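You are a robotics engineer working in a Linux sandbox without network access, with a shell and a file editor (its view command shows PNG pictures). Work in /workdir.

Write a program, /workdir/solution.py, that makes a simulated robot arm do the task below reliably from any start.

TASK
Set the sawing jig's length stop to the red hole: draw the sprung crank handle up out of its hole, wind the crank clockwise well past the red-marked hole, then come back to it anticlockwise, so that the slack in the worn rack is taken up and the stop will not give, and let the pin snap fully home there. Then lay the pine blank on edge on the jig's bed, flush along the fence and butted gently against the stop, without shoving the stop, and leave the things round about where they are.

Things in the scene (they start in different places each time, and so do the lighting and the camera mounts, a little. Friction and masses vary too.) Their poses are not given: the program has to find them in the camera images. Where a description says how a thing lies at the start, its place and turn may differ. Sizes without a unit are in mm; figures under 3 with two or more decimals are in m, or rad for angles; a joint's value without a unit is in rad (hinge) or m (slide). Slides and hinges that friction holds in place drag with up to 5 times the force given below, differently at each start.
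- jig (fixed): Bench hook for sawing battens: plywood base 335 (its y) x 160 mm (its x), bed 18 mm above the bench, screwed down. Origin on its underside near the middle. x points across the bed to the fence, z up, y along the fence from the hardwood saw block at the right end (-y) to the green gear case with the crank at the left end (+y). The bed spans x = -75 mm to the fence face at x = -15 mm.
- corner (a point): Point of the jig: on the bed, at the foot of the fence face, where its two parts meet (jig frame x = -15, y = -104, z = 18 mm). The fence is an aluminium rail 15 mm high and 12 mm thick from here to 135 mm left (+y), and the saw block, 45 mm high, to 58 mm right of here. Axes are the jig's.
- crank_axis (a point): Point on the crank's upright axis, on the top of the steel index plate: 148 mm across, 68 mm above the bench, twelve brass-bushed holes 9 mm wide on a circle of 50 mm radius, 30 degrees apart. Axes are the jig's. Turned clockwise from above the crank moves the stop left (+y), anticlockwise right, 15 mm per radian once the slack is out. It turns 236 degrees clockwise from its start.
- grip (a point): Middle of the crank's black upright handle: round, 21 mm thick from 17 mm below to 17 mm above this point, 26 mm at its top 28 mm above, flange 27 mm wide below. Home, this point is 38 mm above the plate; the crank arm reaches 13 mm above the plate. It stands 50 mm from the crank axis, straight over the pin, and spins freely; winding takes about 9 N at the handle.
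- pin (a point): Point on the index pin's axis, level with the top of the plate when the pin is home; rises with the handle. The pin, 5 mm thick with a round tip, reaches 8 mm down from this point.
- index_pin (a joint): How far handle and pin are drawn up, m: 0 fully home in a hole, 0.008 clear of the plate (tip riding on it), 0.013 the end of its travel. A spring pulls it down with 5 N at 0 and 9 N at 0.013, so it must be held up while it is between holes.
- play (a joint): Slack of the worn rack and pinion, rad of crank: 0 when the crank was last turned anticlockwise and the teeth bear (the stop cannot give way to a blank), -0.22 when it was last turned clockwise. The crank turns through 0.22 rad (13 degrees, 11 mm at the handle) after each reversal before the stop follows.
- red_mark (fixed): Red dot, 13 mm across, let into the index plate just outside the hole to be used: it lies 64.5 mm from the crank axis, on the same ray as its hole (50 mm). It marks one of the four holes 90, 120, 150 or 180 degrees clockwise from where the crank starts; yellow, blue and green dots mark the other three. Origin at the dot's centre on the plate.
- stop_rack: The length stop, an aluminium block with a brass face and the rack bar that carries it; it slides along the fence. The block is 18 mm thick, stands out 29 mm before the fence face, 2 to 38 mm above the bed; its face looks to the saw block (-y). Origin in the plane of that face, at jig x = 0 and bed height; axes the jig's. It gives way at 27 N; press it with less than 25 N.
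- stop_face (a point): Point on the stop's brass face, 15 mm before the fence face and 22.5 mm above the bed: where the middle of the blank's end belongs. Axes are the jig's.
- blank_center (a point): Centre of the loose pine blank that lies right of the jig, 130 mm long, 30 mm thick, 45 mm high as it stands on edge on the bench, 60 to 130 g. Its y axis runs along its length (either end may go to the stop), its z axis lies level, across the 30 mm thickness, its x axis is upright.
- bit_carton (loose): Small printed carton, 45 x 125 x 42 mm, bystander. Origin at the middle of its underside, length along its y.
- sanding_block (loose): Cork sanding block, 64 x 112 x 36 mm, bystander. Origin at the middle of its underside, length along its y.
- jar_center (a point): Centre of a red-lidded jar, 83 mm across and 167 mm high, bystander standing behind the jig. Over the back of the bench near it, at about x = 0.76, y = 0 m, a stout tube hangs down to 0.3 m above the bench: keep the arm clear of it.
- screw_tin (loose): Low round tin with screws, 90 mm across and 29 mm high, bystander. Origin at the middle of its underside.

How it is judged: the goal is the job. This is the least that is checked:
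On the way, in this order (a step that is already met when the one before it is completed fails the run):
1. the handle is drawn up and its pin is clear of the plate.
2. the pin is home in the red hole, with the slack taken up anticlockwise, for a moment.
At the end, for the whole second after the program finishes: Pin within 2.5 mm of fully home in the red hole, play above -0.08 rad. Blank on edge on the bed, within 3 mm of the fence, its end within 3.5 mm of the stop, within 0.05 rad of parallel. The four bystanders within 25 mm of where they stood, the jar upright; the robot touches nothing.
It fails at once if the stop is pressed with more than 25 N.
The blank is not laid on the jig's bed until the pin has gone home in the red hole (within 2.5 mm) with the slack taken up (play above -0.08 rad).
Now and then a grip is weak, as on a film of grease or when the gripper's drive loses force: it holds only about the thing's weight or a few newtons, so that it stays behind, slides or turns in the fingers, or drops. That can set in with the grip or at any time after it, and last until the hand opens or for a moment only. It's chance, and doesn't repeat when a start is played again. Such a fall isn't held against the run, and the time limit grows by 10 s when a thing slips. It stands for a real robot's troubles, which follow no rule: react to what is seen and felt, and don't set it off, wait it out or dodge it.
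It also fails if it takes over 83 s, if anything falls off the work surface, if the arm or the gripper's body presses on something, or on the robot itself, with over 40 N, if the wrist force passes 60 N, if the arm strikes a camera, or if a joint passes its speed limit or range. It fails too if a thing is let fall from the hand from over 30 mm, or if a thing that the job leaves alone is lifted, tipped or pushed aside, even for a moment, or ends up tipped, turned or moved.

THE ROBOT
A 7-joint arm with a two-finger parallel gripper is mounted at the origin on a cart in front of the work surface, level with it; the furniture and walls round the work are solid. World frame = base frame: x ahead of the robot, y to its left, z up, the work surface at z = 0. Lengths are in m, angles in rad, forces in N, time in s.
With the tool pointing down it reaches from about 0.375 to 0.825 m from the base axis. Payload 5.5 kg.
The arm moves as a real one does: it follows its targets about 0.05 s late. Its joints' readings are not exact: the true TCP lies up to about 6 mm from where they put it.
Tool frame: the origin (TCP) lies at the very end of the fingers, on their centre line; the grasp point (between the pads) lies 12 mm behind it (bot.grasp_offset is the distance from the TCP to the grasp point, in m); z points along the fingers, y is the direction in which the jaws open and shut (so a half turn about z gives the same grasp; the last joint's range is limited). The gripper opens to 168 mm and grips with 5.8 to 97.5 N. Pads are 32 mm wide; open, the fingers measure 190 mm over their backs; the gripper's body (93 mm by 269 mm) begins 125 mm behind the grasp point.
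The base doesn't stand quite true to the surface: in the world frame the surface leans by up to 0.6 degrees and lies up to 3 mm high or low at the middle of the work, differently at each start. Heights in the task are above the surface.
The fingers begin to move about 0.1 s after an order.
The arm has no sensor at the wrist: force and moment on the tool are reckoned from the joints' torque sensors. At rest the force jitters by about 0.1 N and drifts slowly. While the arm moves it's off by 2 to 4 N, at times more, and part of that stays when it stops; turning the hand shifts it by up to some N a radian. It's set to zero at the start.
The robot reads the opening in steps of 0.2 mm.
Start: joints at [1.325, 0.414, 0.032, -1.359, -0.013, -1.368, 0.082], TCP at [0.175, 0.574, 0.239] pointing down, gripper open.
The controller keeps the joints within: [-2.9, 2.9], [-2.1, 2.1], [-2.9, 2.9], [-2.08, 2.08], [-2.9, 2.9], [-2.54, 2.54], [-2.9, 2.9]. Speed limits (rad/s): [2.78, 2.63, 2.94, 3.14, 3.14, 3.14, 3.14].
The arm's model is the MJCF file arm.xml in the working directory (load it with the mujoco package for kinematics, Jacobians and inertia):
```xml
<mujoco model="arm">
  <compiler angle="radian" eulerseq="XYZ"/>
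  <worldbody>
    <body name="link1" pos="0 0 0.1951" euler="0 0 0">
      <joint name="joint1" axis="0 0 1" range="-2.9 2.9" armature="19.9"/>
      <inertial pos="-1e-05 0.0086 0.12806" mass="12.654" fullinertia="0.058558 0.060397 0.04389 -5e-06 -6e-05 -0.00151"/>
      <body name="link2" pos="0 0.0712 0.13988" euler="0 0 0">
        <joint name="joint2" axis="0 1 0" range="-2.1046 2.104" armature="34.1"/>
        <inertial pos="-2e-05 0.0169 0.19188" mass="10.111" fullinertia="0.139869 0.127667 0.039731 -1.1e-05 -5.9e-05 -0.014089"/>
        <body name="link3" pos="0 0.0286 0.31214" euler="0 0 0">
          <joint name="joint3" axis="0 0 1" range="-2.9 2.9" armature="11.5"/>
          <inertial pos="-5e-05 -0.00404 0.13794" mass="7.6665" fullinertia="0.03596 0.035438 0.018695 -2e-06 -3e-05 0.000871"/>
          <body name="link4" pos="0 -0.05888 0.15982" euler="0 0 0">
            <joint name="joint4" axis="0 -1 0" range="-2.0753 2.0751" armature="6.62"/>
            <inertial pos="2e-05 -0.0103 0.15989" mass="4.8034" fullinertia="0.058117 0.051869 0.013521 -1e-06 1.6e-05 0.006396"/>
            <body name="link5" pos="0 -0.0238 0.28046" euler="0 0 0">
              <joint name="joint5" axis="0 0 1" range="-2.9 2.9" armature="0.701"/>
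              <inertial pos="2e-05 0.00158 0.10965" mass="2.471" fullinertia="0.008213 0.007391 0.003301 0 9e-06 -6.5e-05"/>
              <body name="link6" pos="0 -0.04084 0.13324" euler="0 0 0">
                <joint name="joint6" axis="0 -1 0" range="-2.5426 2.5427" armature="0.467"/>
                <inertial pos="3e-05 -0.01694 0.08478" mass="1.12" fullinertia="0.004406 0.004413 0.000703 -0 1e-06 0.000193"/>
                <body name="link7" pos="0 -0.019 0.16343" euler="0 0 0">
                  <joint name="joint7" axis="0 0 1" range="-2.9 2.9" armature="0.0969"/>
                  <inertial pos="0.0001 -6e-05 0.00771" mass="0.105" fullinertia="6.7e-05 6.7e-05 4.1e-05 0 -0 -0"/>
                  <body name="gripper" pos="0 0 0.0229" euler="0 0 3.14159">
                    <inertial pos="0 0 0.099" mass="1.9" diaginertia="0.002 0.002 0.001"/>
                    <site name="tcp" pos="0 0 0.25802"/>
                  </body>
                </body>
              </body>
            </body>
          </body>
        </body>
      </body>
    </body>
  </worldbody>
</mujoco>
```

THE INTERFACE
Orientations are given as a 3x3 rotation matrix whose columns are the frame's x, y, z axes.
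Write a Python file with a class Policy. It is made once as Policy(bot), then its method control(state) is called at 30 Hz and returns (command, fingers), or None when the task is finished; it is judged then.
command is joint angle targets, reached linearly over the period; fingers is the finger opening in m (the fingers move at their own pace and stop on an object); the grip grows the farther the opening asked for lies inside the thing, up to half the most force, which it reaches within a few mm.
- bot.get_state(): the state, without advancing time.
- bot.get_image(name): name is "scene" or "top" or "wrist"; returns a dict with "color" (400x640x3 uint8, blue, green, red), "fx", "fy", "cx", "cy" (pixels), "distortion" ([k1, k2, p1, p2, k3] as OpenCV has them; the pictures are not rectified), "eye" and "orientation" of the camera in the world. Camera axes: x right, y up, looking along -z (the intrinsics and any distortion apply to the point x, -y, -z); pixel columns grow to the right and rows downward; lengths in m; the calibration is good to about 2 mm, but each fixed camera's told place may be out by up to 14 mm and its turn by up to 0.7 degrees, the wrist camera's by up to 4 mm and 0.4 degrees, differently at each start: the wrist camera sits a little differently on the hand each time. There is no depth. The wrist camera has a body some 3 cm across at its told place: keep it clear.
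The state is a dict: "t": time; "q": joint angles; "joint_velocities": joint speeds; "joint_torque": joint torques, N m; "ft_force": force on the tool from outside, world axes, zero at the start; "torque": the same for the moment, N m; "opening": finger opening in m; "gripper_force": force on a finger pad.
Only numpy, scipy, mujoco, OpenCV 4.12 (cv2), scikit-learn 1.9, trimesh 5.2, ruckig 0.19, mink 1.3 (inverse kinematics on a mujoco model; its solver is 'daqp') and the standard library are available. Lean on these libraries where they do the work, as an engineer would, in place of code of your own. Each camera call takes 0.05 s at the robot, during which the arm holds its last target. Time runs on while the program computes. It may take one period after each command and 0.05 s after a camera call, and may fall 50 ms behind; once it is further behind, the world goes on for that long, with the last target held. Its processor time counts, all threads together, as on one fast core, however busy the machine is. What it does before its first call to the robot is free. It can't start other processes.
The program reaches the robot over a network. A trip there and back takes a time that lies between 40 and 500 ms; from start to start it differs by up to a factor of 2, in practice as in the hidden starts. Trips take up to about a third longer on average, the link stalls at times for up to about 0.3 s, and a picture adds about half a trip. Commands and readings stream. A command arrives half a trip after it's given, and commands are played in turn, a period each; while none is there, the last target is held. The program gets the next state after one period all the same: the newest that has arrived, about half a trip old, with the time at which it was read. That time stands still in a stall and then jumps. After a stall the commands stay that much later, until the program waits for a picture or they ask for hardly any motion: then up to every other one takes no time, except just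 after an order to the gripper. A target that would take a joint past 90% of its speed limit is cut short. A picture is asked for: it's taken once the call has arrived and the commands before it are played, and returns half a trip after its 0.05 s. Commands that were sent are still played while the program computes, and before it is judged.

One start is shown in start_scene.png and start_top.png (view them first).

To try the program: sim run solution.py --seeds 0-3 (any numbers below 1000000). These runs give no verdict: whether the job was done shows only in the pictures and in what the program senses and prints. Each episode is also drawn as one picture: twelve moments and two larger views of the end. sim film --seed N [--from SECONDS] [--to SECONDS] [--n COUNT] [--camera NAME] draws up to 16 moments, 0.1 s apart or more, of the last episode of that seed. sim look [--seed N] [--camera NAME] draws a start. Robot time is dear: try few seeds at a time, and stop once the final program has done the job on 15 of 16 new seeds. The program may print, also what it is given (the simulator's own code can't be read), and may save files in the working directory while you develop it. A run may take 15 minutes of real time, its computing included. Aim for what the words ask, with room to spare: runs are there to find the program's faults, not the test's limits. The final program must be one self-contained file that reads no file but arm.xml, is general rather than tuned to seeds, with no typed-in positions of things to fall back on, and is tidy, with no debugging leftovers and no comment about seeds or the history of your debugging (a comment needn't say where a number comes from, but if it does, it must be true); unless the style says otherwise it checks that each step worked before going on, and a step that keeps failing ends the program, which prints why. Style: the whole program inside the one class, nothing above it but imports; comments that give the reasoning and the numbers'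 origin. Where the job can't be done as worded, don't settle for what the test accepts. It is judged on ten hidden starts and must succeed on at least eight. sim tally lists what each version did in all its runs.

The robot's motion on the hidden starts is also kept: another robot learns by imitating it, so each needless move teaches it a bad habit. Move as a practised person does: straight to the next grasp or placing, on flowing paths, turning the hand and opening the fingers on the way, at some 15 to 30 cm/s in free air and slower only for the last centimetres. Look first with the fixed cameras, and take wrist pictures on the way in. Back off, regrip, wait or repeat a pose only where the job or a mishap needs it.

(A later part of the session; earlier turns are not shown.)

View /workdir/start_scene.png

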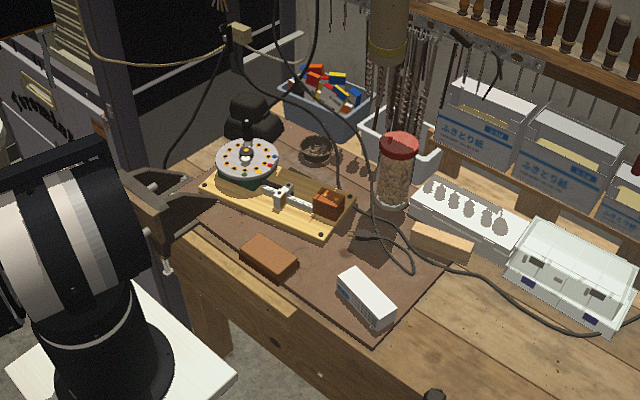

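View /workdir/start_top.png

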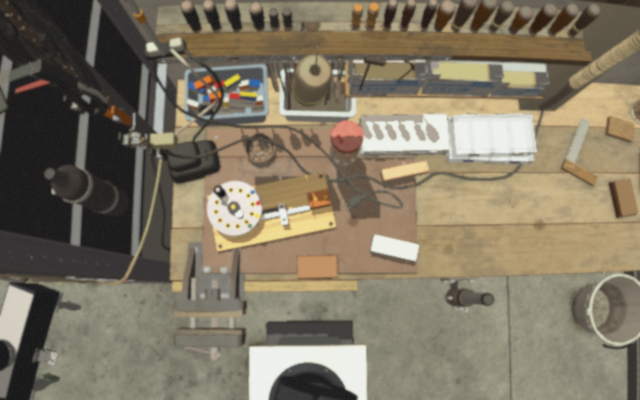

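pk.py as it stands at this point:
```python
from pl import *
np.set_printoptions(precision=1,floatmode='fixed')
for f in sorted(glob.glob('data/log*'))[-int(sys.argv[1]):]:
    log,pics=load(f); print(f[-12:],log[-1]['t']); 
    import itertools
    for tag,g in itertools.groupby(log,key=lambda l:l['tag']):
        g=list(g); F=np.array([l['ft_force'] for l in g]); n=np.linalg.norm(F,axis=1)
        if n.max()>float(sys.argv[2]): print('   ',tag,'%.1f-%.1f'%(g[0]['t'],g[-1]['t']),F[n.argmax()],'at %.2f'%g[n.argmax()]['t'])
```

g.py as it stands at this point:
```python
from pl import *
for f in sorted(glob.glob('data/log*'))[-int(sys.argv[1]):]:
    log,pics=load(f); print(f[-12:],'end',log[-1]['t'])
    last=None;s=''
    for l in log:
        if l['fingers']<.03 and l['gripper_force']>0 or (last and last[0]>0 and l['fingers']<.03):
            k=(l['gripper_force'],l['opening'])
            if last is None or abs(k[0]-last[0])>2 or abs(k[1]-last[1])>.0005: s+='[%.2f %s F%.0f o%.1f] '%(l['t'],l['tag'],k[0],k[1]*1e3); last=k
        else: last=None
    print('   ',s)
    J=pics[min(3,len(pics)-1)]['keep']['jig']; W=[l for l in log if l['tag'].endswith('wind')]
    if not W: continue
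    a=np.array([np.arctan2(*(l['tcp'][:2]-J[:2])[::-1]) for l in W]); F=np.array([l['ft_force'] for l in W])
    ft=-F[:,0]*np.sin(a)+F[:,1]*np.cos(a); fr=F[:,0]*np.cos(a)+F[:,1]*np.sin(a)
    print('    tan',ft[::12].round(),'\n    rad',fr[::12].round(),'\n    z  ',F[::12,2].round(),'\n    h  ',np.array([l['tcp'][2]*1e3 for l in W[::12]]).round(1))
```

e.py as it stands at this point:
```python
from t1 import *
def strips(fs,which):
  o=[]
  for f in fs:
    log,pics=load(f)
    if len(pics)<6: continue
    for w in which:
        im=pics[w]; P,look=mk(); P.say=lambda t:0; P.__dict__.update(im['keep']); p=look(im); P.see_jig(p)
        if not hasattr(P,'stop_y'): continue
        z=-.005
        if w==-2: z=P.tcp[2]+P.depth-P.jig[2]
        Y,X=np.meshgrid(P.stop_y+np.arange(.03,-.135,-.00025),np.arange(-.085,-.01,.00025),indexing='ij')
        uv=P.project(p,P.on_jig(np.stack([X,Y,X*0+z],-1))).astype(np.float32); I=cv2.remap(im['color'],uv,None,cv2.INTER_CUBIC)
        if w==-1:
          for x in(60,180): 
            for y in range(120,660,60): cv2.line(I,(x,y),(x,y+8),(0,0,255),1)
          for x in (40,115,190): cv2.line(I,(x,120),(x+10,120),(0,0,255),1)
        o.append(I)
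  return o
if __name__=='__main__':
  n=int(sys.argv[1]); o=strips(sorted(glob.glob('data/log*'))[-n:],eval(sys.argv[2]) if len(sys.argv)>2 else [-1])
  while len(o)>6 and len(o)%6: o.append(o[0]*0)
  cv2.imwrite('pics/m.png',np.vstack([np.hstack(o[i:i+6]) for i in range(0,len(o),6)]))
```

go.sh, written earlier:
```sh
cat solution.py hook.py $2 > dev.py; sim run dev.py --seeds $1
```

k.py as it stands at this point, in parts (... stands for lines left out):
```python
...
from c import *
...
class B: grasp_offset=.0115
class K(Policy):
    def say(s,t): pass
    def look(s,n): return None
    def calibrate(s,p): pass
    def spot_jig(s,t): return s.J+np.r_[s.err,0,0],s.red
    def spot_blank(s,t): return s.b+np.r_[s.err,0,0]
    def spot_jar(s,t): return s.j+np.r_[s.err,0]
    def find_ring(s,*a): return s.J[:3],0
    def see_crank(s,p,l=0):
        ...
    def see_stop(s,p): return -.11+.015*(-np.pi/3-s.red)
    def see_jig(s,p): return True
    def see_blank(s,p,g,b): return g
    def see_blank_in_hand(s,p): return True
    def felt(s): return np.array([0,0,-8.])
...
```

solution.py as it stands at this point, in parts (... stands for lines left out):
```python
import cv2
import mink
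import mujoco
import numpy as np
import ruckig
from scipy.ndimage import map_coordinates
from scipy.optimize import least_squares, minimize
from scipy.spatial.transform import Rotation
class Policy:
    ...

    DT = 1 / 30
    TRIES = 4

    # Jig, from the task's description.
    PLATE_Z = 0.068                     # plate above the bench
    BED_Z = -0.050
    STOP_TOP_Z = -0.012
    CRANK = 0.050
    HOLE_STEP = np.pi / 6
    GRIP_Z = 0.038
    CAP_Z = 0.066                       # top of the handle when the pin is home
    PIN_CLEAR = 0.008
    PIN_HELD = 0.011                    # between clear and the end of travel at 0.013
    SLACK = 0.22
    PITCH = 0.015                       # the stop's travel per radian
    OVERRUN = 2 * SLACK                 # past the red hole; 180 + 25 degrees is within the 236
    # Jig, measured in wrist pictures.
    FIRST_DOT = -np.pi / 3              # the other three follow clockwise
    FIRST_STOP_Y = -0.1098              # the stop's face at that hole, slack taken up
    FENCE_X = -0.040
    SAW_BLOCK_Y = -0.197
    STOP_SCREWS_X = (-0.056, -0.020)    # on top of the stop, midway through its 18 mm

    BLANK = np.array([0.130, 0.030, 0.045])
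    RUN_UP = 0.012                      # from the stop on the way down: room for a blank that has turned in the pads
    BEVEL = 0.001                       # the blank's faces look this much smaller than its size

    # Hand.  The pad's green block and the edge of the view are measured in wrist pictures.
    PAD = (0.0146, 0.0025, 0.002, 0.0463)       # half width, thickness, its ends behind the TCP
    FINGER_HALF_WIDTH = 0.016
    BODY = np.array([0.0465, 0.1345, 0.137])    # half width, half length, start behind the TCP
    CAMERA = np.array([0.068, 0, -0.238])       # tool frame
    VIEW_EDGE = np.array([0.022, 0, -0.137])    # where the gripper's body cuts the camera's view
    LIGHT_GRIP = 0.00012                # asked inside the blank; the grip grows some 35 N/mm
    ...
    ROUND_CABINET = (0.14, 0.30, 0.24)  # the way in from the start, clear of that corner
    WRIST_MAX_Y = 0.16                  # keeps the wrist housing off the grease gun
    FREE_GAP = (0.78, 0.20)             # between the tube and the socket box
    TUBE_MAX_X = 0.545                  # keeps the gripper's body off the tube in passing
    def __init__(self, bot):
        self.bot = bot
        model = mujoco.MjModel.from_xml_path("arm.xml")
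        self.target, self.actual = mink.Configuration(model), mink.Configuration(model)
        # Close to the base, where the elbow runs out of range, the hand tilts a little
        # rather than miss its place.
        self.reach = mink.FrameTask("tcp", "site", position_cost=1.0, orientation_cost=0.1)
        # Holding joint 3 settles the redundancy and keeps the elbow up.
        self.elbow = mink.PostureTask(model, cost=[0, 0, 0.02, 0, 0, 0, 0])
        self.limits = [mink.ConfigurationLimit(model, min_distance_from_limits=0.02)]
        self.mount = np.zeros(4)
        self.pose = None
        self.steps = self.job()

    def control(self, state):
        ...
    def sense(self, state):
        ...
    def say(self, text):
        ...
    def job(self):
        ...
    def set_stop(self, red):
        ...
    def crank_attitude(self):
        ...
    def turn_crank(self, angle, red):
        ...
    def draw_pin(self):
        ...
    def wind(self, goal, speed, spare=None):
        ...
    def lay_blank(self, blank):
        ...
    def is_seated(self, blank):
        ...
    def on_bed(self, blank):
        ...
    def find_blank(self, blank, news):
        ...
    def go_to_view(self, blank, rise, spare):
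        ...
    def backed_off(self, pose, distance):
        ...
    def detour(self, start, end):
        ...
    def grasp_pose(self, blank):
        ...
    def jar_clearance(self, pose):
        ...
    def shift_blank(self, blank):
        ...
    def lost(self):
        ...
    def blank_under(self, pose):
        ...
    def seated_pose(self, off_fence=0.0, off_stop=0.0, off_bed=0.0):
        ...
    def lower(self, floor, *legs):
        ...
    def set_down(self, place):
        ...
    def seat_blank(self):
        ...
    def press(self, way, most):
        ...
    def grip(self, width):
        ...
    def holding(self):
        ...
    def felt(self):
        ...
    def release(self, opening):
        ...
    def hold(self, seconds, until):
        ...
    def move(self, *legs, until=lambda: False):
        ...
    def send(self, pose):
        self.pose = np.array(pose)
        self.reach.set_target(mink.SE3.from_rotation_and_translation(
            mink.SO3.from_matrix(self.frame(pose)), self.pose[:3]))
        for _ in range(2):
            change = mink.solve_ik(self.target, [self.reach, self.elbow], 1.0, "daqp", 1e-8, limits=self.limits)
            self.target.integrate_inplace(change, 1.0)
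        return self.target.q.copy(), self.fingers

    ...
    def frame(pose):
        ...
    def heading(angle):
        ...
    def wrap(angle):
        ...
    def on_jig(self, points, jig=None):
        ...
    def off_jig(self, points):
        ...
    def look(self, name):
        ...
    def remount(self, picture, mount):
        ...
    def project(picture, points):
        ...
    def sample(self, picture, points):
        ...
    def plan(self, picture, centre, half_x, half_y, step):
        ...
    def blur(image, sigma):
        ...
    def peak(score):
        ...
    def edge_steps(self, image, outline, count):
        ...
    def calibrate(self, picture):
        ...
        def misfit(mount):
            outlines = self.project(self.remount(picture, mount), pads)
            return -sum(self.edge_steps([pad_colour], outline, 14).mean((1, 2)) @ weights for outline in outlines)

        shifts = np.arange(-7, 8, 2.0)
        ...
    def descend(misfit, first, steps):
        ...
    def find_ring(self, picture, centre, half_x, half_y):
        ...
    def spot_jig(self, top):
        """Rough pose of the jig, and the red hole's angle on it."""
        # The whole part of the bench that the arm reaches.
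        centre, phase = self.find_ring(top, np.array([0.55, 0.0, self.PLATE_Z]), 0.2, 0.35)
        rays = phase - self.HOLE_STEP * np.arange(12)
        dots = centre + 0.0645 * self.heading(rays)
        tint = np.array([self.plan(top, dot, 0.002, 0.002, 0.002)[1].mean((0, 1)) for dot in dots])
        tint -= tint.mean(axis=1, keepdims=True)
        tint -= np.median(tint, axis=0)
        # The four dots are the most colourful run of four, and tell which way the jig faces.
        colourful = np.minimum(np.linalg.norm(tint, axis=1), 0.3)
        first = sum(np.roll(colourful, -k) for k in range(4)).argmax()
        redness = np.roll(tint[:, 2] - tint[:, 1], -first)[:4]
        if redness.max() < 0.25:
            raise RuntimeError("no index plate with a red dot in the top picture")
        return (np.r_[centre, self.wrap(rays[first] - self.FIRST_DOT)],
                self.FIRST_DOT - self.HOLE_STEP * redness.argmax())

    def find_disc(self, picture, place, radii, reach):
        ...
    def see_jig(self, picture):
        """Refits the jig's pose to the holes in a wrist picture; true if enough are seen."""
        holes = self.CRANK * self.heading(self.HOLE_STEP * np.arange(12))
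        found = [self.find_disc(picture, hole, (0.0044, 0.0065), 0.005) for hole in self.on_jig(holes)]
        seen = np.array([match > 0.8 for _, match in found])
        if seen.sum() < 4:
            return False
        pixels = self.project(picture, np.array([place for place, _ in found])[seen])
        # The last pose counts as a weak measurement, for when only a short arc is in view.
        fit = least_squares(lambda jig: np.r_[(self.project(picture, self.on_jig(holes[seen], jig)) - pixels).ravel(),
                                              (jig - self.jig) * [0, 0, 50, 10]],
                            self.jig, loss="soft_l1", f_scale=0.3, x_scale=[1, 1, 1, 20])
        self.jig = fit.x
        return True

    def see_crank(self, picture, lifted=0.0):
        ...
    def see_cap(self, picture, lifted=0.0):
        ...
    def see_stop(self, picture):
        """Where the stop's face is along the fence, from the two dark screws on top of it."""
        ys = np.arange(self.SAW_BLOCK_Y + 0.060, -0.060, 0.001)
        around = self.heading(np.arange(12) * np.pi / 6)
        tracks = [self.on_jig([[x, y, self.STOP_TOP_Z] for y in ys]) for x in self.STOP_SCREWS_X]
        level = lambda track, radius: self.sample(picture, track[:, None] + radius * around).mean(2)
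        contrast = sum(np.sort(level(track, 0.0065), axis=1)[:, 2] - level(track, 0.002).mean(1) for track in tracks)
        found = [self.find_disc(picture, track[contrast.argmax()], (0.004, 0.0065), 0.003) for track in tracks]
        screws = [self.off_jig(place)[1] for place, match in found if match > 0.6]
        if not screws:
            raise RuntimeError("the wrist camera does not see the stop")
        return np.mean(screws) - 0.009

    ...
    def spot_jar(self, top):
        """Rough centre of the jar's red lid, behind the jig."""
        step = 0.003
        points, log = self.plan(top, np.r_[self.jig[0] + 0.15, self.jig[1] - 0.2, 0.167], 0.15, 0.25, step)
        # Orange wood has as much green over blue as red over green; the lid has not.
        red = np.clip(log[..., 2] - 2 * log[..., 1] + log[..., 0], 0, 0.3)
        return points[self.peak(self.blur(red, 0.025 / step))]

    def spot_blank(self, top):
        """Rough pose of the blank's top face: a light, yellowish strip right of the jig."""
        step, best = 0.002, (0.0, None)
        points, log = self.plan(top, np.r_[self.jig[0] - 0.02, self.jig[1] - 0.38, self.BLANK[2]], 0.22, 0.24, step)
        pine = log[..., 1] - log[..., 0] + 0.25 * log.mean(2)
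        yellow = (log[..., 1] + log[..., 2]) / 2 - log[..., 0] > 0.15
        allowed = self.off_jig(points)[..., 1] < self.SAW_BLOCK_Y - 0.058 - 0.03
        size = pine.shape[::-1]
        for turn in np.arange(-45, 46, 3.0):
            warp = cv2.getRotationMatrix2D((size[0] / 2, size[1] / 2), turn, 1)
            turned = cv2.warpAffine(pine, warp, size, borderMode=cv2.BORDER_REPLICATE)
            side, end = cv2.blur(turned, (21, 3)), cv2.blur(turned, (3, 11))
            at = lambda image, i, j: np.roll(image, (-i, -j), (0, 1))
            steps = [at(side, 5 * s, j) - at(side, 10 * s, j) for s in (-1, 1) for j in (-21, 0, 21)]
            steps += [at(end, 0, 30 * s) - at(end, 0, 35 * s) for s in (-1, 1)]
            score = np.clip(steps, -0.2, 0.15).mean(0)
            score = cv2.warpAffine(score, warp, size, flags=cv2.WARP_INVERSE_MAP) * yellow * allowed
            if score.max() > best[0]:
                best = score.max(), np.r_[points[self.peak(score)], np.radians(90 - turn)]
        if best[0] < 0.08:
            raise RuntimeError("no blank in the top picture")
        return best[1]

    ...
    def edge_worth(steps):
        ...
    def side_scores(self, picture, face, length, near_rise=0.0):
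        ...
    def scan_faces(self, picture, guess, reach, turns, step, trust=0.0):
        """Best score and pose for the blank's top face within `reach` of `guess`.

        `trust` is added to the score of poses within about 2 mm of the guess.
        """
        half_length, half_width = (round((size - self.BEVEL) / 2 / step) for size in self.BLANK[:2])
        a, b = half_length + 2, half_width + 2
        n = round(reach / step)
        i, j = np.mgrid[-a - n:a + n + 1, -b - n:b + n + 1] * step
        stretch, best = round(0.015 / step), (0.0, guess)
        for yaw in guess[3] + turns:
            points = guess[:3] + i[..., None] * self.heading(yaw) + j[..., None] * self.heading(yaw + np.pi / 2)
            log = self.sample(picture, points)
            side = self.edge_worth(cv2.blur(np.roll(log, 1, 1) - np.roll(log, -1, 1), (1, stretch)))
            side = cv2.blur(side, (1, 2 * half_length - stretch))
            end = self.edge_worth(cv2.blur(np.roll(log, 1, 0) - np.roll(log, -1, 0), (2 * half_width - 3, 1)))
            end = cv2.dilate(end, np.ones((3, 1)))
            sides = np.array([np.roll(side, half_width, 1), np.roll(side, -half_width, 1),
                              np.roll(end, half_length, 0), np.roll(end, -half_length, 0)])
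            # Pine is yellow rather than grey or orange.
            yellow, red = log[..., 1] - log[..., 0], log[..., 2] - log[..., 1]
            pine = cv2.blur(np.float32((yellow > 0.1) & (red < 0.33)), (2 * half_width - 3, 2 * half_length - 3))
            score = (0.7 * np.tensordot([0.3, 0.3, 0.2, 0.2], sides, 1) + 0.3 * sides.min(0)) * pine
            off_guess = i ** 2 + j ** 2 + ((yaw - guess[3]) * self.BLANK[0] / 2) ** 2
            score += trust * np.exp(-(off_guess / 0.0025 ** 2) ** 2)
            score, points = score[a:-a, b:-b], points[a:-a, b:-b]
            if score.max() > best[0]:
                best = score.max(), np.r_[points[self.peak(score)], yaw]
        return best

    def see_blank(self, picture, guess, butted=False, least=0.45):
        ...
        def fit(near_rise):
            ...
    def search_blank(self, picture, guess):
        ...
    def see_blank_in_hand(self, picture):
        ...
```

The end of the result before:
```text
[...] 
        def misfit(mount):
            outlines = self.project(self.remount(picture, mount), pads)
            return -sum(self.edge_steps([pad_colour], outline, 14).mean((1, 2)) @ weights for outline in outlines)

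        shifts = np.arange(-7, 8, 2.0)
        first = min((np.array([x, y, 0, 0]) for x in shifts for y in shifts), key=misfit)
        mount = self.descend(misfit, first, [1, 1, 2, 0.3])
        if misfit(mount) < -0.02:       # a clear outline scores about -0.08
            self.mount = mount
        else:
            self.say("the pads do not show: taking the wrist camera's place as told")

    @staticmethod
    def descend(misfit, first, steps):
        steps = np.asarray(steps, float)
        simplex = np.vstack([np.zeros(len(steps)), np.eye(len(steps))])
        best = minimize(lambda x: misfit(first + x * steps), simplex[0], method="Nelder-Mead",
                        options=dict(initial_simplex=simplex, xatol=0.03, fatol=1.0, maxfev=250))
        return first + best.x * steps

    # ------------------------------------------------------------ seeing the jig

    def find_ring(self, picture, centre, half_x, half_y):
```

```bash
cd /workdir && cat ed.py; awk 'length>110{print FILENAME": "FNR": "length}' solution.py; sed -i 's/def see_blank(s,p,g,b): return g/def see_blank(s,p,g,b=False,least=0): return g\n    def see_cap(s,p,l=0): return .05*s.heading(np.pi\/6)/' k.py; python k.py 60
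```

```text
s=open('solution.py').read()
def rep(a,b):
    global s
    assert s.count(a)==1,(s.count(a),a)
    s=s.replace(a,b)
def between(a,b,new):
    global s
    i=s.index(a); j=s.index(b,i) if b else len(s); s=s[:i]+new+s[j:]
def save(): open('solution.py','w').write(s)
solution.py: 47: 117
solution.py: 542: 112
solution.py: 642: 114
solution.py: 725: 118
solution.py: 758: 117
solution.py: 759: 111
solution.py: 778: 116
solution.py: 824: 112
solution.py: 834: 113
tube 0.0127 6.0 [0.6497 0.0559 0.1055 2.191  0.    ] [ 0.6029  0.0735  0.068  -0.2582] [ 0.63   -0.26    0.045   1.6378] [ 0.6505 -0.053   0.167 ]
block 0.0325 4.2 [0.627  0.2308 0.0945 1.5345 0.185 ] [ 0.583   0.2072  0.068  -0.0319] [ 0.63   -0.251   0.045   1.6802] [ 0.6635 -0.0787  0.167 ]
gun 0.0289 2.3 [0.4808 0.1821 0.1855 1.7138 0.0223] [0.5762 0.1439 0.068  0.0407] [ 0.39   -0.216   0.045   1.5248] [ 0.6703 -0.0468  0.167 ]
cab 0.033 0.9 [0.1523 0.3919 0.2394 1.2755 0.0003] [0.5022 0.211  0.068  0.1882] [ 0.39   -0.2143  0.045   1.1946] [ 0.6845 -0.0667  0.167 ]
jar 0.0019 16.2 [0.5182 0.0423 0.0538 1.5295 0.45  ] [ 0.5838  0.2069  0.068  -0.0413] [ 0.56   -0.2178  0.045   2.0498] [ 0.6829 -0.0957  0.167 ]
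ik -0.0004 12.7 [ 0.3857 -0.1815  0.0271  1.9696  0.    ] [0.5111 0.2099 0.068  0.0947] [ 0.39   -0.1916  0.045   1.9696] [ 0.667  -0.0316  0.167 ]
q4 0.0247 13.2 [ 0.3896 -0.1947  0.0456  1.6945  0.    ] [0.5761 0.084  0.068  0.0421] [ 0.39   -0.1979  0.045   1.6945] [ 0.6792 -0.0665  0.167 ]
q7 0.3081 13.3 [ 0.5514 -0.2138  0.0323  2.0772  0.4   ] [0.5726 0.2097 0.068  0.0787] [ 0.56   -0.2293  0.045   2.0772] [ 0.6655 -0.0968  0.167 ]
q6 0.7355 14.4 [ 0.39   -0.2143  0.026   1.1946 -0.    ] [0.5022 0.211  0.068  0.1882] [ 0.39   -0.2143  0.045   1.1946] [ 0.6845 -0.0667  0.167 ]
v 0.993 1.3 [0.1986 0.2773 0.231  1.385  0.    ] [ 0.5896  0.0799  0.068  -0.1053] [ 0.45   -0.2753  0.045   1.4601] [ 0.6579 -0.1027  0.167 ]
handle 0.0591 11.3 [ 0.5504 -0.0604  0.1583  2.0097  0.0084] [0.5595 0.0862 0.068  0.2155] [ 0.63   -0.1937  0.045   1.822 ] [ 0.6892 -0.064   0.167 ]
21.866666666666912
```

```bash
cd /workdir && cat > x.py <<'EOF'
exec(open('ed.py').read())
rep("""    RUN_UP = 0.012                      # from the stop on the way down: room for a blank that has turned in the pads
""","""    RUN_UP = 0.012                      # gap to the stop on the way down, should the blank have turned
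""")
rep("""        self.pose = None
""","")
rep("""            change = mink.solve_ik(self.target, [self.reach, self.elbow], 1.0, "daqp", 1e-8, limits=self.limits)
""","""            change = mink.solve_ik(self.target, [self.reach, self.elbow], 1.0, "daqp", 1e-8,
                                   limits=self.limits)
""")
rep("""            return -sum(self.edge_steps([pad_colour], outline, 14).mean((1, 2)) @ weights for outline in outlines)
""","""            return -sum(self.edge_steps([pad_colour], outline, 14).mean((1, 2)) @ weights
                        for outline in outlines)
""")
rep("""        # The last pose counts as a weak measurement, for when only a short arc is in view.
        fit = least_squares(lambda jig: np.r_[(self.project(picture, self.on_jig(holes[seen], jig)) - pixels).ravel(),
                                              (jig - self.jig) * [0, 0, 50, 10]],
                            self.jig, loss="soft_l1", f_scale=0.3, x_scale=[1, 1, 1, 20])
        self.jig = fit.x
""","""
        def misfit(jig):
            # The last pose counts as a weak measurement, for when only a short arc is in view.
            return np.r_[(self.project(picture, self.on_jig(holes[seen], jig)) - pixels).ravel(),
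                         (jig - self.jig) * [0, 0, 50, 10]]

        self.jig = least_squares(misfit, self.jig, loss="soft_l1", f_scale=0.3, x_scale=[1, 1, 1, 20]).x
""")
rep("""        contrast = sum(np.sort(level(track, 0.0065), axis=1)[:, 2] - level(track, 0.002).mean(1) for track in tracks)
        found = [self.find_disc(picture, track[contrast.argmax()], (0.004, 0.0065), 0.003) for track in tracks]
""","""        best = sum(np.sort(level(track, 0.0065), axis=1)[:, 2] - level(track, 0.002).mean(1)
                   for track in tracks).argmax()
        found = [self.find_disc(picture, track[best], (0.004, 0.0065), 0.003) for track in tracks]
""")
rep("np.mean(screws) - 0.009","np.mean(screws) - self.STOP_THICKNESS / 2")
rep("""    STOP_TOP_Z = -0.012
    CRANK = 0.050
""","""    STOP_TOP_Z = -0.012
    STOP_THICKNESS = 0.018
    CRANK = 0.050
    DOT_RADIUS = 0.0645                 # from the crank's axis
""")
rep("centre + 0.0645 *","centre + self.DOT_RADIUS *")
rep("midway through its 18 mm","midway through its thickness")
rep("""        points, log = self.plan(top, np.r_[self.jig[0] + 0.15, self.jig[1] - 0.2, 0.167], 0.15, 0.25, step)
""","""        # The bench behind the jig, at the height of the lid.
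        points, log = self.plan(top, np.r_[self.jig[:2] + [0.15, -0.2], 0.167], 0.15, 0.25, step)
""")
rep("""        points, log = self.plan(top, np.r_[self.jig[0] - 0.02, self.jig[1] - 0.38, self.BLANK[2]], 0.22, 0.24, step)
""","""        points, log = self.plan(top, np.r_[self.jig[:2] - [0.02, 0.38], self.BLANK[2]], 0.22, 0.24, step)
""")
rep("""            steps = [at(side, 5""","""            # The face reaches 7.5 by 32.5 cells from its middle: compare 2.5 cells inside and outside.
            steps = [at(side, 5""")
rep("""            points = guess[:3] + i[..., None] * self.heading(yaw) + j[..., None] * self.heading(yaw + np.pi / 2)
""","""            points = guess[:3] + np.stack([i, j], -1) @ self.heading(yaw + np.array([0, np.pi / 2]))
""")
rep("""            pine = cv2.blur(np.float32((yellow > 0.1) & (red < 0.33)), (2 * half_width - 3, 2 * half_length - 3))
""","""            pine = np.float32((yellow > 0.1) & (red < 0.33))
            pine = cv2.blur(pine, (2 * half_width - 3, 2 * half_length - 3))
""")
save()
EOF
python x.py; awk 'length>110{print FILENAME": "FNR": "length}' solution.py; sh go.sh 110-113; python pk.py 4 9; python g.py 4; python e.py 4 [-2,-1]
```

```text
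seed 110: ran (26.33 s)
  peaks (forces smoothed over 0.04 s; joint_speed as a share of its limit): {'wrist_N': 24.96, 'joint_speed': 0.4}
  printed:
     14.1 s  pin +0.8 mm from the red hole's centre, stop -0.0 mm from its mark
     24.9 s  blank -0.3 mm from the fence, -1.3 mm from the stop, -0.005 rad askew
     24.9 s  done
seed 111: ran (26.07 s, 0.16 s of it while the program computed)
  peaks (forces smoothed over 0.04 s; joint_speed as a share of its limit): {'wrist_N': 16.6, 'joint_speed': 0.41}
  printed:
     14.2 s  pin +0.1 mm from the red hole's centre, stop +0.1 mm from its mark
     24.6 s  blank -0.1 mm from the fence, -0.3 mm from the stop, -0.005 rad askew
     24.6 s  done
seed 112: ran (25.78 s, 0.13 s of it while the program computed)
  peaks (forces smoothed over 0.04 s; joint_speed as a share of its limit): {'wrist_N': 21.64, 'joint_speed': 0.37}
  printed:
     13.3 s  pin +0.4 mm from the red hole's centre, stop -0.2 mm from its mark
     24.3 s  blank -1.1 mm from the fence, -1.4 mm from the stop, -0.013 rad askew
     24.3 s  done
seed 113: ran (24.19 s, 0.14 s of it while the program computed)
  peaks (forces smoothed over 0.04 s; joint_speed as a share of its limit): {'wrist_N': 21.29, 'joint_speed': 0.39}
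  printed:
     12.5 s  pin -1.2 mm from the red hole's centre, stop +0.9 mm from its mark
     22.8 s  blank -0.9 mm from the fence, +0.9 mm from the stop, +0.002 rad askew
     22.8 s  done
seed 110 drawn, picture: /workdir/pics/film_32_110.png
seed 111 drawn, picture: /workdir/pics/film_32_111.png
seed 112 drawn, picture: /workdir/pics/film_32_112.png
seed 113 drawn, picture: /workdir/pics/film_32_113.png
4 run
18570626.pkl 24.325
    draw_/hold 6.2-6.3 [-4.7 -0.8 -7.7] at 6.33
    turn_/wind 6.4-11.9 [-14.0   8.1  -8.9] at 7.49
    relea/hold 11.9-12.5 [-8.0  4.5 -7.2] at 11.89
    seat_/move 22.3-22.7 [  0.8 -10.5   0.1] at 22.48
    press/move 22.7-22.8 [-8.7 -4.5  1.4] at 22.79
    relea/hold 22.9-23.2 [-7.7 -5.2  2.4] at 22.90
60583148.pkl 23.975
    turn_/wind 6.2-11.0 [10.6  6.4 -8.8] at 9.50
    relea/hold 11.0-11.6 [-8.0  1.2 -7.3] at 11.00
    seat_/move 21.2-21.6 [  0.3 -20.6   2.3] at 21.48
    press/move 21.7-22.4 [ -1.5 -11.2   0.3] at 22.32
    relea/hold 22.4-22.8 [-7.9  3.3 19.0] at 22.73
89225099.pkl 24.6583
    turn_/wind 6.2-11.7 [ -8.3  10.1 -10.0] at 7.05
    relea/hold 11.7-12.4 [-7.3  4.7 -6.8] at 12.32
    seat_/move 22.0-22.4 [ -0.3 -14.5  -0.3] at 22.16
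    press/move 22.4-23.1 [-11.0  -8.9   4.8] at 23.06
    relea/hold 23.1-23.4 [-15.9  -0.7  22.4] at 23.36
98657073.pkl 22.4917
    draw_/hold 6.0-6.1 [-3.8 -0.6 -8.3] at 6.07
    turn_/wind 6.1-10.1 [-14.6   8.1  -7.2] at 7.21
    relea/hold 10.1-10.7 [-13.5   3.5  -6.7] at 10.12
    go_to/move 12.1-14.0 [-1.6  9.6  2.3] at 13.38
    seat_/move 19.9-20.4 [-5.1 -8.9  0.6] at 20.36
    press/move 20.4-20.9 [-11.9  -6.3   1.9] at 20.94
    relea/hold 21.0-21.3 [-18.5   1.1  14.8] at 21.17
18570626.pkl end 24.325
    [5.69 draw_/move F49 o24.2] [17.90 shift/grip F4 o30.1] [17.94 shift/move F49 o29.9] [20.95 seat_/lower F38 o29.9] [21.00 seat_/lower F8 o30.1] [22.32 seat_/move F5 o30.1] 
    tan [2. 1. 8. 9. 8. 8. 8. 8. 9. 9. 7. 9. 8. 0.] 
    rad [-3. -5. -6. -9. -3. -3. -3. -4. -3. -9. -7. -4. -2.  1.] 
    z   [ -8. -11.  -9.  -8.  -8.  -8.  -9.  -6.  -8.  -8.  -8.  -8.  -8.  -7.] 
    h   [104.5 107.4 107.5 106.9 105.7 105.9 106.1 106.2 106.3 106.3 106.3 106.  105.9 105.2]
60583148.pkl end 23.975
    [5.48 turn_/grip F3 o25.1] [5.52 draw_/move F49 o24.2] [17.09 shift/grip F1 o31.4] [17.12 shift/move F49 o29.9] [20.02 seat_/lower F15 o30.1] [20.05 seat_/lower F10 o30.1] [21.52 seat_/move F7 o30.1] [21.58 seat_/move F5 o30.1] 
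    tan [-1.  2.  9.  9.  8.  9. 10. 10.  9.  9.  9.  0.] 
    rad [ -2.  -3. -10.  -2.  -2.  -2.  -2.  -1.  -7.  -3.  -3.   2.] 
    z   [-9. -9. -7. -8. -7. -9. -7. -9. -9. -8. -9. -8.] 
    h   [100.4 102.1 102.1 102.9 102.7 102.5 102.3 102.2 102.1 102.  101.9 100.8]
89225099.pkl end 24.6583
    [5.57 draw_/move F49 o24.2] [17.68 shift/move F49 o29.9] [20.58 seat_/lower F27 o29.9] [20.62 seat_/lower F13 o30.1] [20.69 seat_/lower F10 o30.1] [22.19 seat_/move F8 o30.1] [22.24 seat_/move F5 o30.1] [22.75 press/move F7 o30.1] 
    tan [ 1.  2. 10. 10. 11. 10.  9. 12. 10.  9.  9.  8.  8. -2.] 
    rad [-3. -6. -6. -6.  2.  5.  2.  4.  3. -4. -3.  0.  0.  3.] 
    z   [ -9.  -8. -10.  -9.  -9.  -8. -10.  -8.  -8.  -8.  -9.  -8. -10. -10.] 
    h   [104.2 106.5 107.8 107.1 105.7 105.8 105.8 105.8 105.6 105.5 105.4 105.3 105.2 105.2]
98657073.pkl end 22.4917
    [5.48 draw_/move F49 o24.2] [16.12 shift/grip F2 o30.1] [16.17 shift/move F49 o29.7] [18.79 seat_/lower F6 o30.1] 
    tan [ 2.  3. 11. 10.  8.  9.  7.  8.  6. -4.] 
    rad [-4. -8. -9. -8. -7. -9. -6. -8. -5. -7.] 
    z   [ -8. -10.  -8.  -7.  -7.  -8.  -7.  -8.  -9.  -6.] 
    h   [106.8 109.  109.3 108.3 107.3 107.4 107.6 107.7 108.  106.6]
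```

```bash
cd /workdir && cat pl.py; python pl.py -3 1 20.9 23.0; python pl.py -2 2 21.4 23.6
```

View /workdir/pics/m.png

```text
from u import *
import sys
def load(f):
    o=[];F=open(f,'rb')
    while 1:
        try:o.append(pickle.load(F))
        except Exception:break
    return [x for x in o if 'color' not in x],[x for x in o if 'color' in x]
if __name__=='__main__':
    f=sorted(glob.glob('data/log*'))[int(sys.argv[1])]; log,pics=load(f); st=int(sys.argv[2]); t0=float(sys.argv[3]); t1=float(sys.argv[4])
    np.set_printoptions(precision=1,floatmode='fixed')
    for l in log[::st]:
        if t0<=l['t']<=t1: print('%.2f %-7s'%(l['t'],l['tag']),l['pose'][:3]*1e3,(l['tcp']-l['pose'][:3])*1e3,l['ft_force'],'%.1f %.1f %.1f'%(l['fingers']*1e3,l['opening']*1e3,l['gripper_force']))
20.92 press/move [472.2  31.1  44.2] [ 0.4 -1.4  0.1] [ 2.4 -0.7 -0.4] 29.9 30.1 8.8
20.97 press/move [472.2  31.3  44.2] [ 0.2 -1.5 -0.1] [ 1.7 -1.2 -1.2] 29.9 30.1 8.8
21.00 press/move [472.3  31.6  44.2] [ 0.1 -1.8 -0.2] [ 1.6 -1.5 -0.7] 29.9 30.1 8.8
21.04 press/move [472.4  31.8  44.2] [ 0.1 -2.0 -0.2] [ 1.6 -1.3 -1.0] 29.9 30.1 8.8
21.07 press/move [472.4  32.1  44.2] [ 0.1 -2.2 -0.2] [ 1.4 -1.1 -1.0] 29.9 30.1 8.8
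21.09 press/move [472.5  32.4  44.2] [ 0.1 -2.3 -0.1] [ 1.8 -0.7 -0.8] 29.9 30.1 8.8
21.12 press/move [472.5  32.6  44.2] [ 0.2 -2.4 -0.0] [ 2.0 -0.3 -0.6] 29.9 30.1 8.8
21.19 press/move [472.6  32.9  44.2] [ 0.3 -2.3  0.1] [ 1.5 -4.7 -0.5] 29.9 30.1 8.7
21.22 press/move [472.7  33.1  44.2] [ 0.2 -2.5  0.1] [ 2.0 -5.7 -0.5] 29.9 30.1 8.8
21.25 seat_/move [472.7  33.1  44.2] [ 0.2 -2.5  0.1] [ 1.8 -8.7  0.2] 29.9 30.1 8.9
21.29 seat_/move [472.8  33.1  44.1] [-0.0 -2.4  0.2] [  1.0 -10.2   1.4] 29.9 30.1 8.8
21.32 seat_/move [473.1  33.0  43.9] [-0.4 -2.2  0.3] [  0.7 -12.2   1.7] 29.9 30.1 8.9
21.35 seat_/move [473.3  33.0  43.7] [-0.6 -2.1  0.5] [  0.1 -13.3   2.0] 29.9 30.1 8.9
21.36 seat_/move [473.6  32.9  43.5] [-0.9 -2.1  0.8] [  0.3 -14.2   1.9] 29.9 30.1 8.9
21.39 seat_/move [473.8  32.9  43.2] [-1.3 -2.0  0.9] [ -0.2 -15.1   2.5] 29.9 30.1 9.0
21.44 seat_/move [474.1  32.8  43.0] [-1.6 -1.8  1.1] [  0.2 -18.3   2.0] 29.9 30.1 9.1
21.48 seat_/move [474.3  32.7  42.8] [-1.9 -1.7  1.3] [  0.3 -20.6   2.3] 29.9 30.1 9.2
21.52 seat_/move [474.6  32.7  42.6] [-2.1 -1.5  1.4] [ -0.8 -16.1   2.5] 29.9 30.1 7.4
21.56 seat_/move [474.8  32.6  42.4] [-2.2 -1.4  1.5] [ -0.1 -11.2   1.6] 29.9 30.1 6.0
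21.58 seat_/move [475.0  32.6  42.2] [-2.3 -1.2  1.6] [ 0.3 -8.7  1.9] 29.9 30.1 5.2
21.62 seat_/move [475.1  32.6  42.2] [-2.3 -1.2  1.5] [-0.2 -9.7  2.0] 29.9 30.1 5.4
21.64 seat_/move [475.1  32.6  42.2] [-2.2 -1.2  1.3] [ -0.7 -11.1   2.3] 29.9 30.1 5.7
21.68 press/move [475.1  32.6  42.2] [-2.0 -1.1  1.1] [ 0.2 -7.2  1.2] 29.9 30.1 4.4
21.73 press/move [475.1  32.6  42.0] [-1.9 -1.2  0.9] [ -1.1 -10.4   1.2] 29.9 30.1 5.1
21.76 press/move [475.1  32.6  41.7] [-1.8 -1.1  0.9] [ -0.8 -10.3   1.4] 29.9 30.1 5.1
21.79 press/move [475.1  32.6  41.5] [-1.7 -1.1  1.0] [ -1.0 -11.1   1.3] 29.9 30.1 5.1
21.82 press/move [475.1  32.6  41.2] [-1.6 -1.0  1.1] [ 0.1 -7.8  0.6] 29.9 30.1 4.3
21.82 press/move [475.1  32.6  40.9] [-1.6 -1.0  1.4] [ 0.1 -7.8  0.6] 29.9 30.1 4.3
21.84 press/move [475.1  32.6  40.7] [-1.6 -1.1  1.5] [-0.3 -9.2  0.6] 29.9 30.1 4.5
21.88 press/move [475.1  32.6  40.4] [-1.5 -1.1  1.6] [ -0.6 -10.1   0.6] 29.9 30.1 4.8
21.93 press/move [475.1  32.6  40.1] [-1.5 -1.1  1.8] [-0.4 -9.6  1.4] 29.9 30.1 5.1
21.95 press/move [475.1  32.6  39.9] [-1.5 -1.0  2.0] [-0.0 -9.5  1.2] 29.9 30.1 5.0
21.95 press/move [475.1  32.6  39.6] [-1.5 -1.0  2.3] [-0.0 -9.5  1.2] 29.9 30.1 5.0
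22.05 press/move [475.1  32.6  39.3] [-1.6 -1.1  2.4] [ 1.0 -8.4  0.6] 29.9 30.1 5.2
22.08 press/move [475.1  32.6  39.1] [-1.7 -1.0  2.5] [ 1.6 -7.3  0.0] 29.9 30.1 5.0
22.12 press/move [475.1  32.6  38.8] [-1.8 -1.0  2.5] [ 2.4 -5.8  0.4] 29.9 30.1 4.9
22.16 press/move [475.1  32.6  38.5] [-1.9 -1.0  2.6] [ 2.2 -4.9  0.0] 29.9 30.1 4.8
22.18 press/move [475.1  32.6  38.3] [-1.9 -1.0  2.8] [ 1.0 -5.9  0.1] 29.9 30.1 4.6
22.22 press/move [475.1  32.6  38.0] [-1.8 -1.0  3.0] [ 0.4 -7.2  0.5] 29.9 30.1 4.8
22.25 press/move [475.1  32.6  37.7] [-1.7 -1.0  3.0] [-0.2 -8.9  0.4] 29.9 30.1 4.8
22.28 press/move [475.1  32.6  37.5] [-1.7 -1.0  3.1] [ -0.4 -10.0   0.4] 29.9 30.1 4.9
22.32 press/move [475.1  32.6  37.2] [-1.6 -1.0  3.1] [ -1.5 -11.2   0.3] 29.9 30.1 4.9
22.36 press/move [475.1  32.6  36.9] [-1.5 -1.0  3.2] [-0.7 -8.8 -0.5] 29.9 30.1 4.1
22.37 press/move [475.1  32.6  36.7] [-1.5 -0.9  3.4] [-0.9 -9.0 -0.7] 29.9 30.1 4.1
22.40 relea/hold [475.1  32.6  36.7] [-1.3 -0.9  3.2] [-3.2 -4.4  8.1] 50.0 30.1 5.0
22.44 relea/hold [475.1  32.6  36.7] [-1.4 -0.9  3.0] [-5.1 -2.7 15.5] 50.0 30.1 8.1
22.48 relea/hold [475.1  32.6  36.7] [-1.4 -0.9  2.9] [-5.0 -1.4 16.5] 50.0 30.1 8.1
22.51 relea/hold [475.1  32.6  36.7] [-1.1 -0.8  2.7] [-5.9 -3.3 16.5] 50.0 30.1 7.9
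22.54 relea/hold [475.1  32.6  36.7] [-1.0 -0.8  2.6] [-6.6 -1.6 15.0] 50.0 30.1 7.6
22.57 relea/hold [475.1  32.6  36.7] [-1.0 -0.8  2.4] [-6.8 -0.3 16.8] 50.0 30.1 8.3
22.61 relea/hold [475.1  32.6  36.7] [-0.9 -0.8  2.2] [-6.4  0.8 18.0] 50.0 30.1 9.0
22.66 relea/hold [475.1  32.6  36.7] [-0.8 -0.7  1.9] [-8.3  2.6 18.2] 50.0 30.1 8.9
22.69 relea/hold [475.1  32.6  36.7] [-0.9 -0.7  1.7] [-8.0  3.4 18.7] 50.0 30.1 9.0
22.73 relea/hold [475.1  32.6  36.7] [-0.9 -0.7  1.6] [-7.9  3.3 19.0] 50.0 30.1 9.1
22.76 relea/hold [475.1  32.6  36.7] [-0.8 -0.7  1.5] [-7.8  3.6 19.0] 50.0 30.1 9.1
22.77 relea/hold [475.1  32.6  36.7] [-0.5 -0.7  1.5] [ 0.7 -1.2 -0.3] 50.0 30.9 0.0
22.81 go_to/move [475.1  32.6  36.7] [ 0.6 -0.4  1.4] [3.5 0.6 0.8] 50.0 34.9 0.0
22.85 go_to/move [475.1  32.6  36.9] [ 1.2 -0.4  1.2] [ 2.3 -0.1  1.2] 50.0 41.9 0.0
22.88 go_to/move [475.1  32.6  37.3] [ 1.4 -0.3  0.7] [ 1.5 -0.7  1.4] 50.0 46.1 0.0
22.91 go_to/move [475.1  32.6  38.3] [ 1.5 -0.3 -0.3] [ 1.1 -0.8  1.5] 50.0 47.6 0.0
22.94 go_to/move [475.1  32.6  39.8] [ 1.7 -0.2 -1.8] [ 1.3 -0.5  1.5] 50.0 48.8 0.0
22.99 go_to/move [475.1  32.6  42.0] [ 1.7 -0.2 -4.2] [ 1.2 -0.5  1.3] 50.0 49.6 0.0
21.42 press/move [495.3  -0.6  48.8] [-1.2 -1.5 -0.1] [ 0.7 -0.0 -0.6] 29.9 30.1 10.4
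21.49 press/move [495.3  -0.1  48.8] [-0.5 -1.2  0.3] [ 0.9 -0.6 -0.6] 29.9 30.1 10.4
21.56 press/move [495.3   0.5  48.8] [-0.2 -1.7  0.4] [ 0.6 -0.6 -0.9] 29.9 30.1 10.4
21.62 press/move [495.3   1.0  48.8] [-0.1 -2.2  0.4] [ 0.1 -0.4 -0.6] 29.9 30.1 10.4
21.69 press/move [495.3   1.5  48.8] [-0.0 -2.4  0.4] [-0.2 -0.6 -0.8] 29.9 30.1 10.4
21.75 press/move [495.3   2.1  48.8] [ 0.0 -2.4  0.4] [-0.4 -0.4 -0.5] 29.9 30.1 10.4
21.82 press/move [495.3   2.6  48.8] [ 0.1 -2.4  0.5] [-1.0 -0.9 -0.7] 29.9 30.1 10.4
21.89 press/move [495.3   3.1  48.8] [ 0.1 -2.3  0.4] [-1.2 -0.2 -1.3] 29.9 30.1 10.4
21.96 press/move [495.3   3.7  48.8] [ 0.0 -2.3  0.2] [-1.2 -3.3 -0.5] 29.9 30.1 10.2
22.01 seat_/move [495.5   3.7  48.6] [ 0.0 -2.2  0.3] [-0.7 -5.4 -0.1] 29.9 30.1 9.6
22.05 seat_/move [496.0   3.7  48.2] [-0.4 -2.1  0.6] [-0.4 -8.5 -0.0] 29.9 30.1 8.9
22.16 seat_/move [496.5   3.7  47.8] [-0.9 -2.0  1.1] [ -0.3 -14.5  -0.3] 29.9 30.1 8.8
22.21 seat_/move [497.0   3.7  47.4] [-1.4 -1.8  1.5] [ -0.8 -11.6  -0.5] 29.9 30.1 6.8
22.27 seat_/move [497.5   3.7  47.0] [-1.8 -1.4  1.9] [-1.0 -5.0 -0.3] 29.9 30.1 3.7
22.35 seat_/move [497.8   3.7  46.8] [-1.8 -1.2  1.8] [-0.5 -7.3  0.7] 29.9 30.1 4.5
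22.43 press/move [497.8   3.7  46.7] [-1.2 -1.2  1.2] [-1.2 -7.1  0.5] 29.9 30.1 4.4
22.48 press/move [497.8   3.7  46.3] [-0.8 -1.1  1.1] [-1.0 -7.0  0.6] 29.9 30.1 4.5
22.56 press/move [497.8   3.7  45.8] [-0.7 -1.1  1.1] [-2.8 -6.4  2.6] 29.9 30.1 5.9
22.62 press/move [497.8   3.7  45.3] [-0.7 -1.1  1.3] [-2.2 -5.9  2.4] 29.9 30.1 5.8
22.68 press/move [497.8   3.7  44.7] [-0.6 -1.1  1.8] [-3.2 -5.5  2.3] 29.9 30.1 5.8
22.75 press/move [497.8   3.7  44.2] [-0.6 -1.1  2.2] [-5.0 -5.2  2.7] 29.9 30.1 6.8
22.82 press/move [497.8   3.7  43.7] [-0.5 -1.0  2.4] [-5.8 -6.0  3.1] 29.9 30.1 7.7
22.89 press/move [497.8   3.7  43.1] [-0.5 -1.0  2.4] [-7.3 -7.0  3.6] 29.9 30.1 7.7
22.95 press/move [497.8   3.7  42.6] [-0.4 -1.0  2.6] [-8.3 -7.4  3.8] 29.9 30.1 7.8
23.01 press/move [497.8   3.7  42.1] [-0.4 -1.0  2.7] [-9.9 -7.7  4.4] 29.9 30.1 7.9
23.06 press/move [497.8   3.7  41.5] [-0.4 -1.0  3.0] [-11.0  -8.9   4.8] 29.9 30.1 8.0
23.14 relea/hold [497.8   3.7  41.5] [-0.4 -1.0  2.5] [-12.2 -10.0   5.4] 50.0 30.1 8.3
23.20 relea/hold [497.8   3.7  41.5] [-0.5 -1.0  2.1] [-13.6  -8.3   7.0] 50.0 30.1 8.1
23.28 relea/hold [497.8   3.7  41.5] [-0.5 -0.9  1.5] [-15.1  -4.1  19.9] 50.0 30.1 10.4
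23.35 relea/hold [497.8   3.7  41.5] [-0.6 -0.9  1.3] [-15.6  -0.8  20.1] 50.0 30.1 10.3
23.39 relea/hold [497.8   3.7  41.5] [-0.5 -0.9  1.2] [-15.5  -0.5  21.2] 50.0 30.1 10.2
23.47 go_to/move [497.8   3.7  41.5] [ 2.4 -0.6  1.2] [1.8 0.7 2.2] 50.0 37.6 0.0
23.55 go_to/move [497.8   3.7  42.2] [ 3.0 -0.4  0.5] [0.5 1.2 2.4] 50.0 47.6 0.0
23.60 go_to/move [497.8   3.7  44.6] [ 3.0 -0.4 -1.9] [0.6 1.5 2.4] 50.0 49.3 0.0
```

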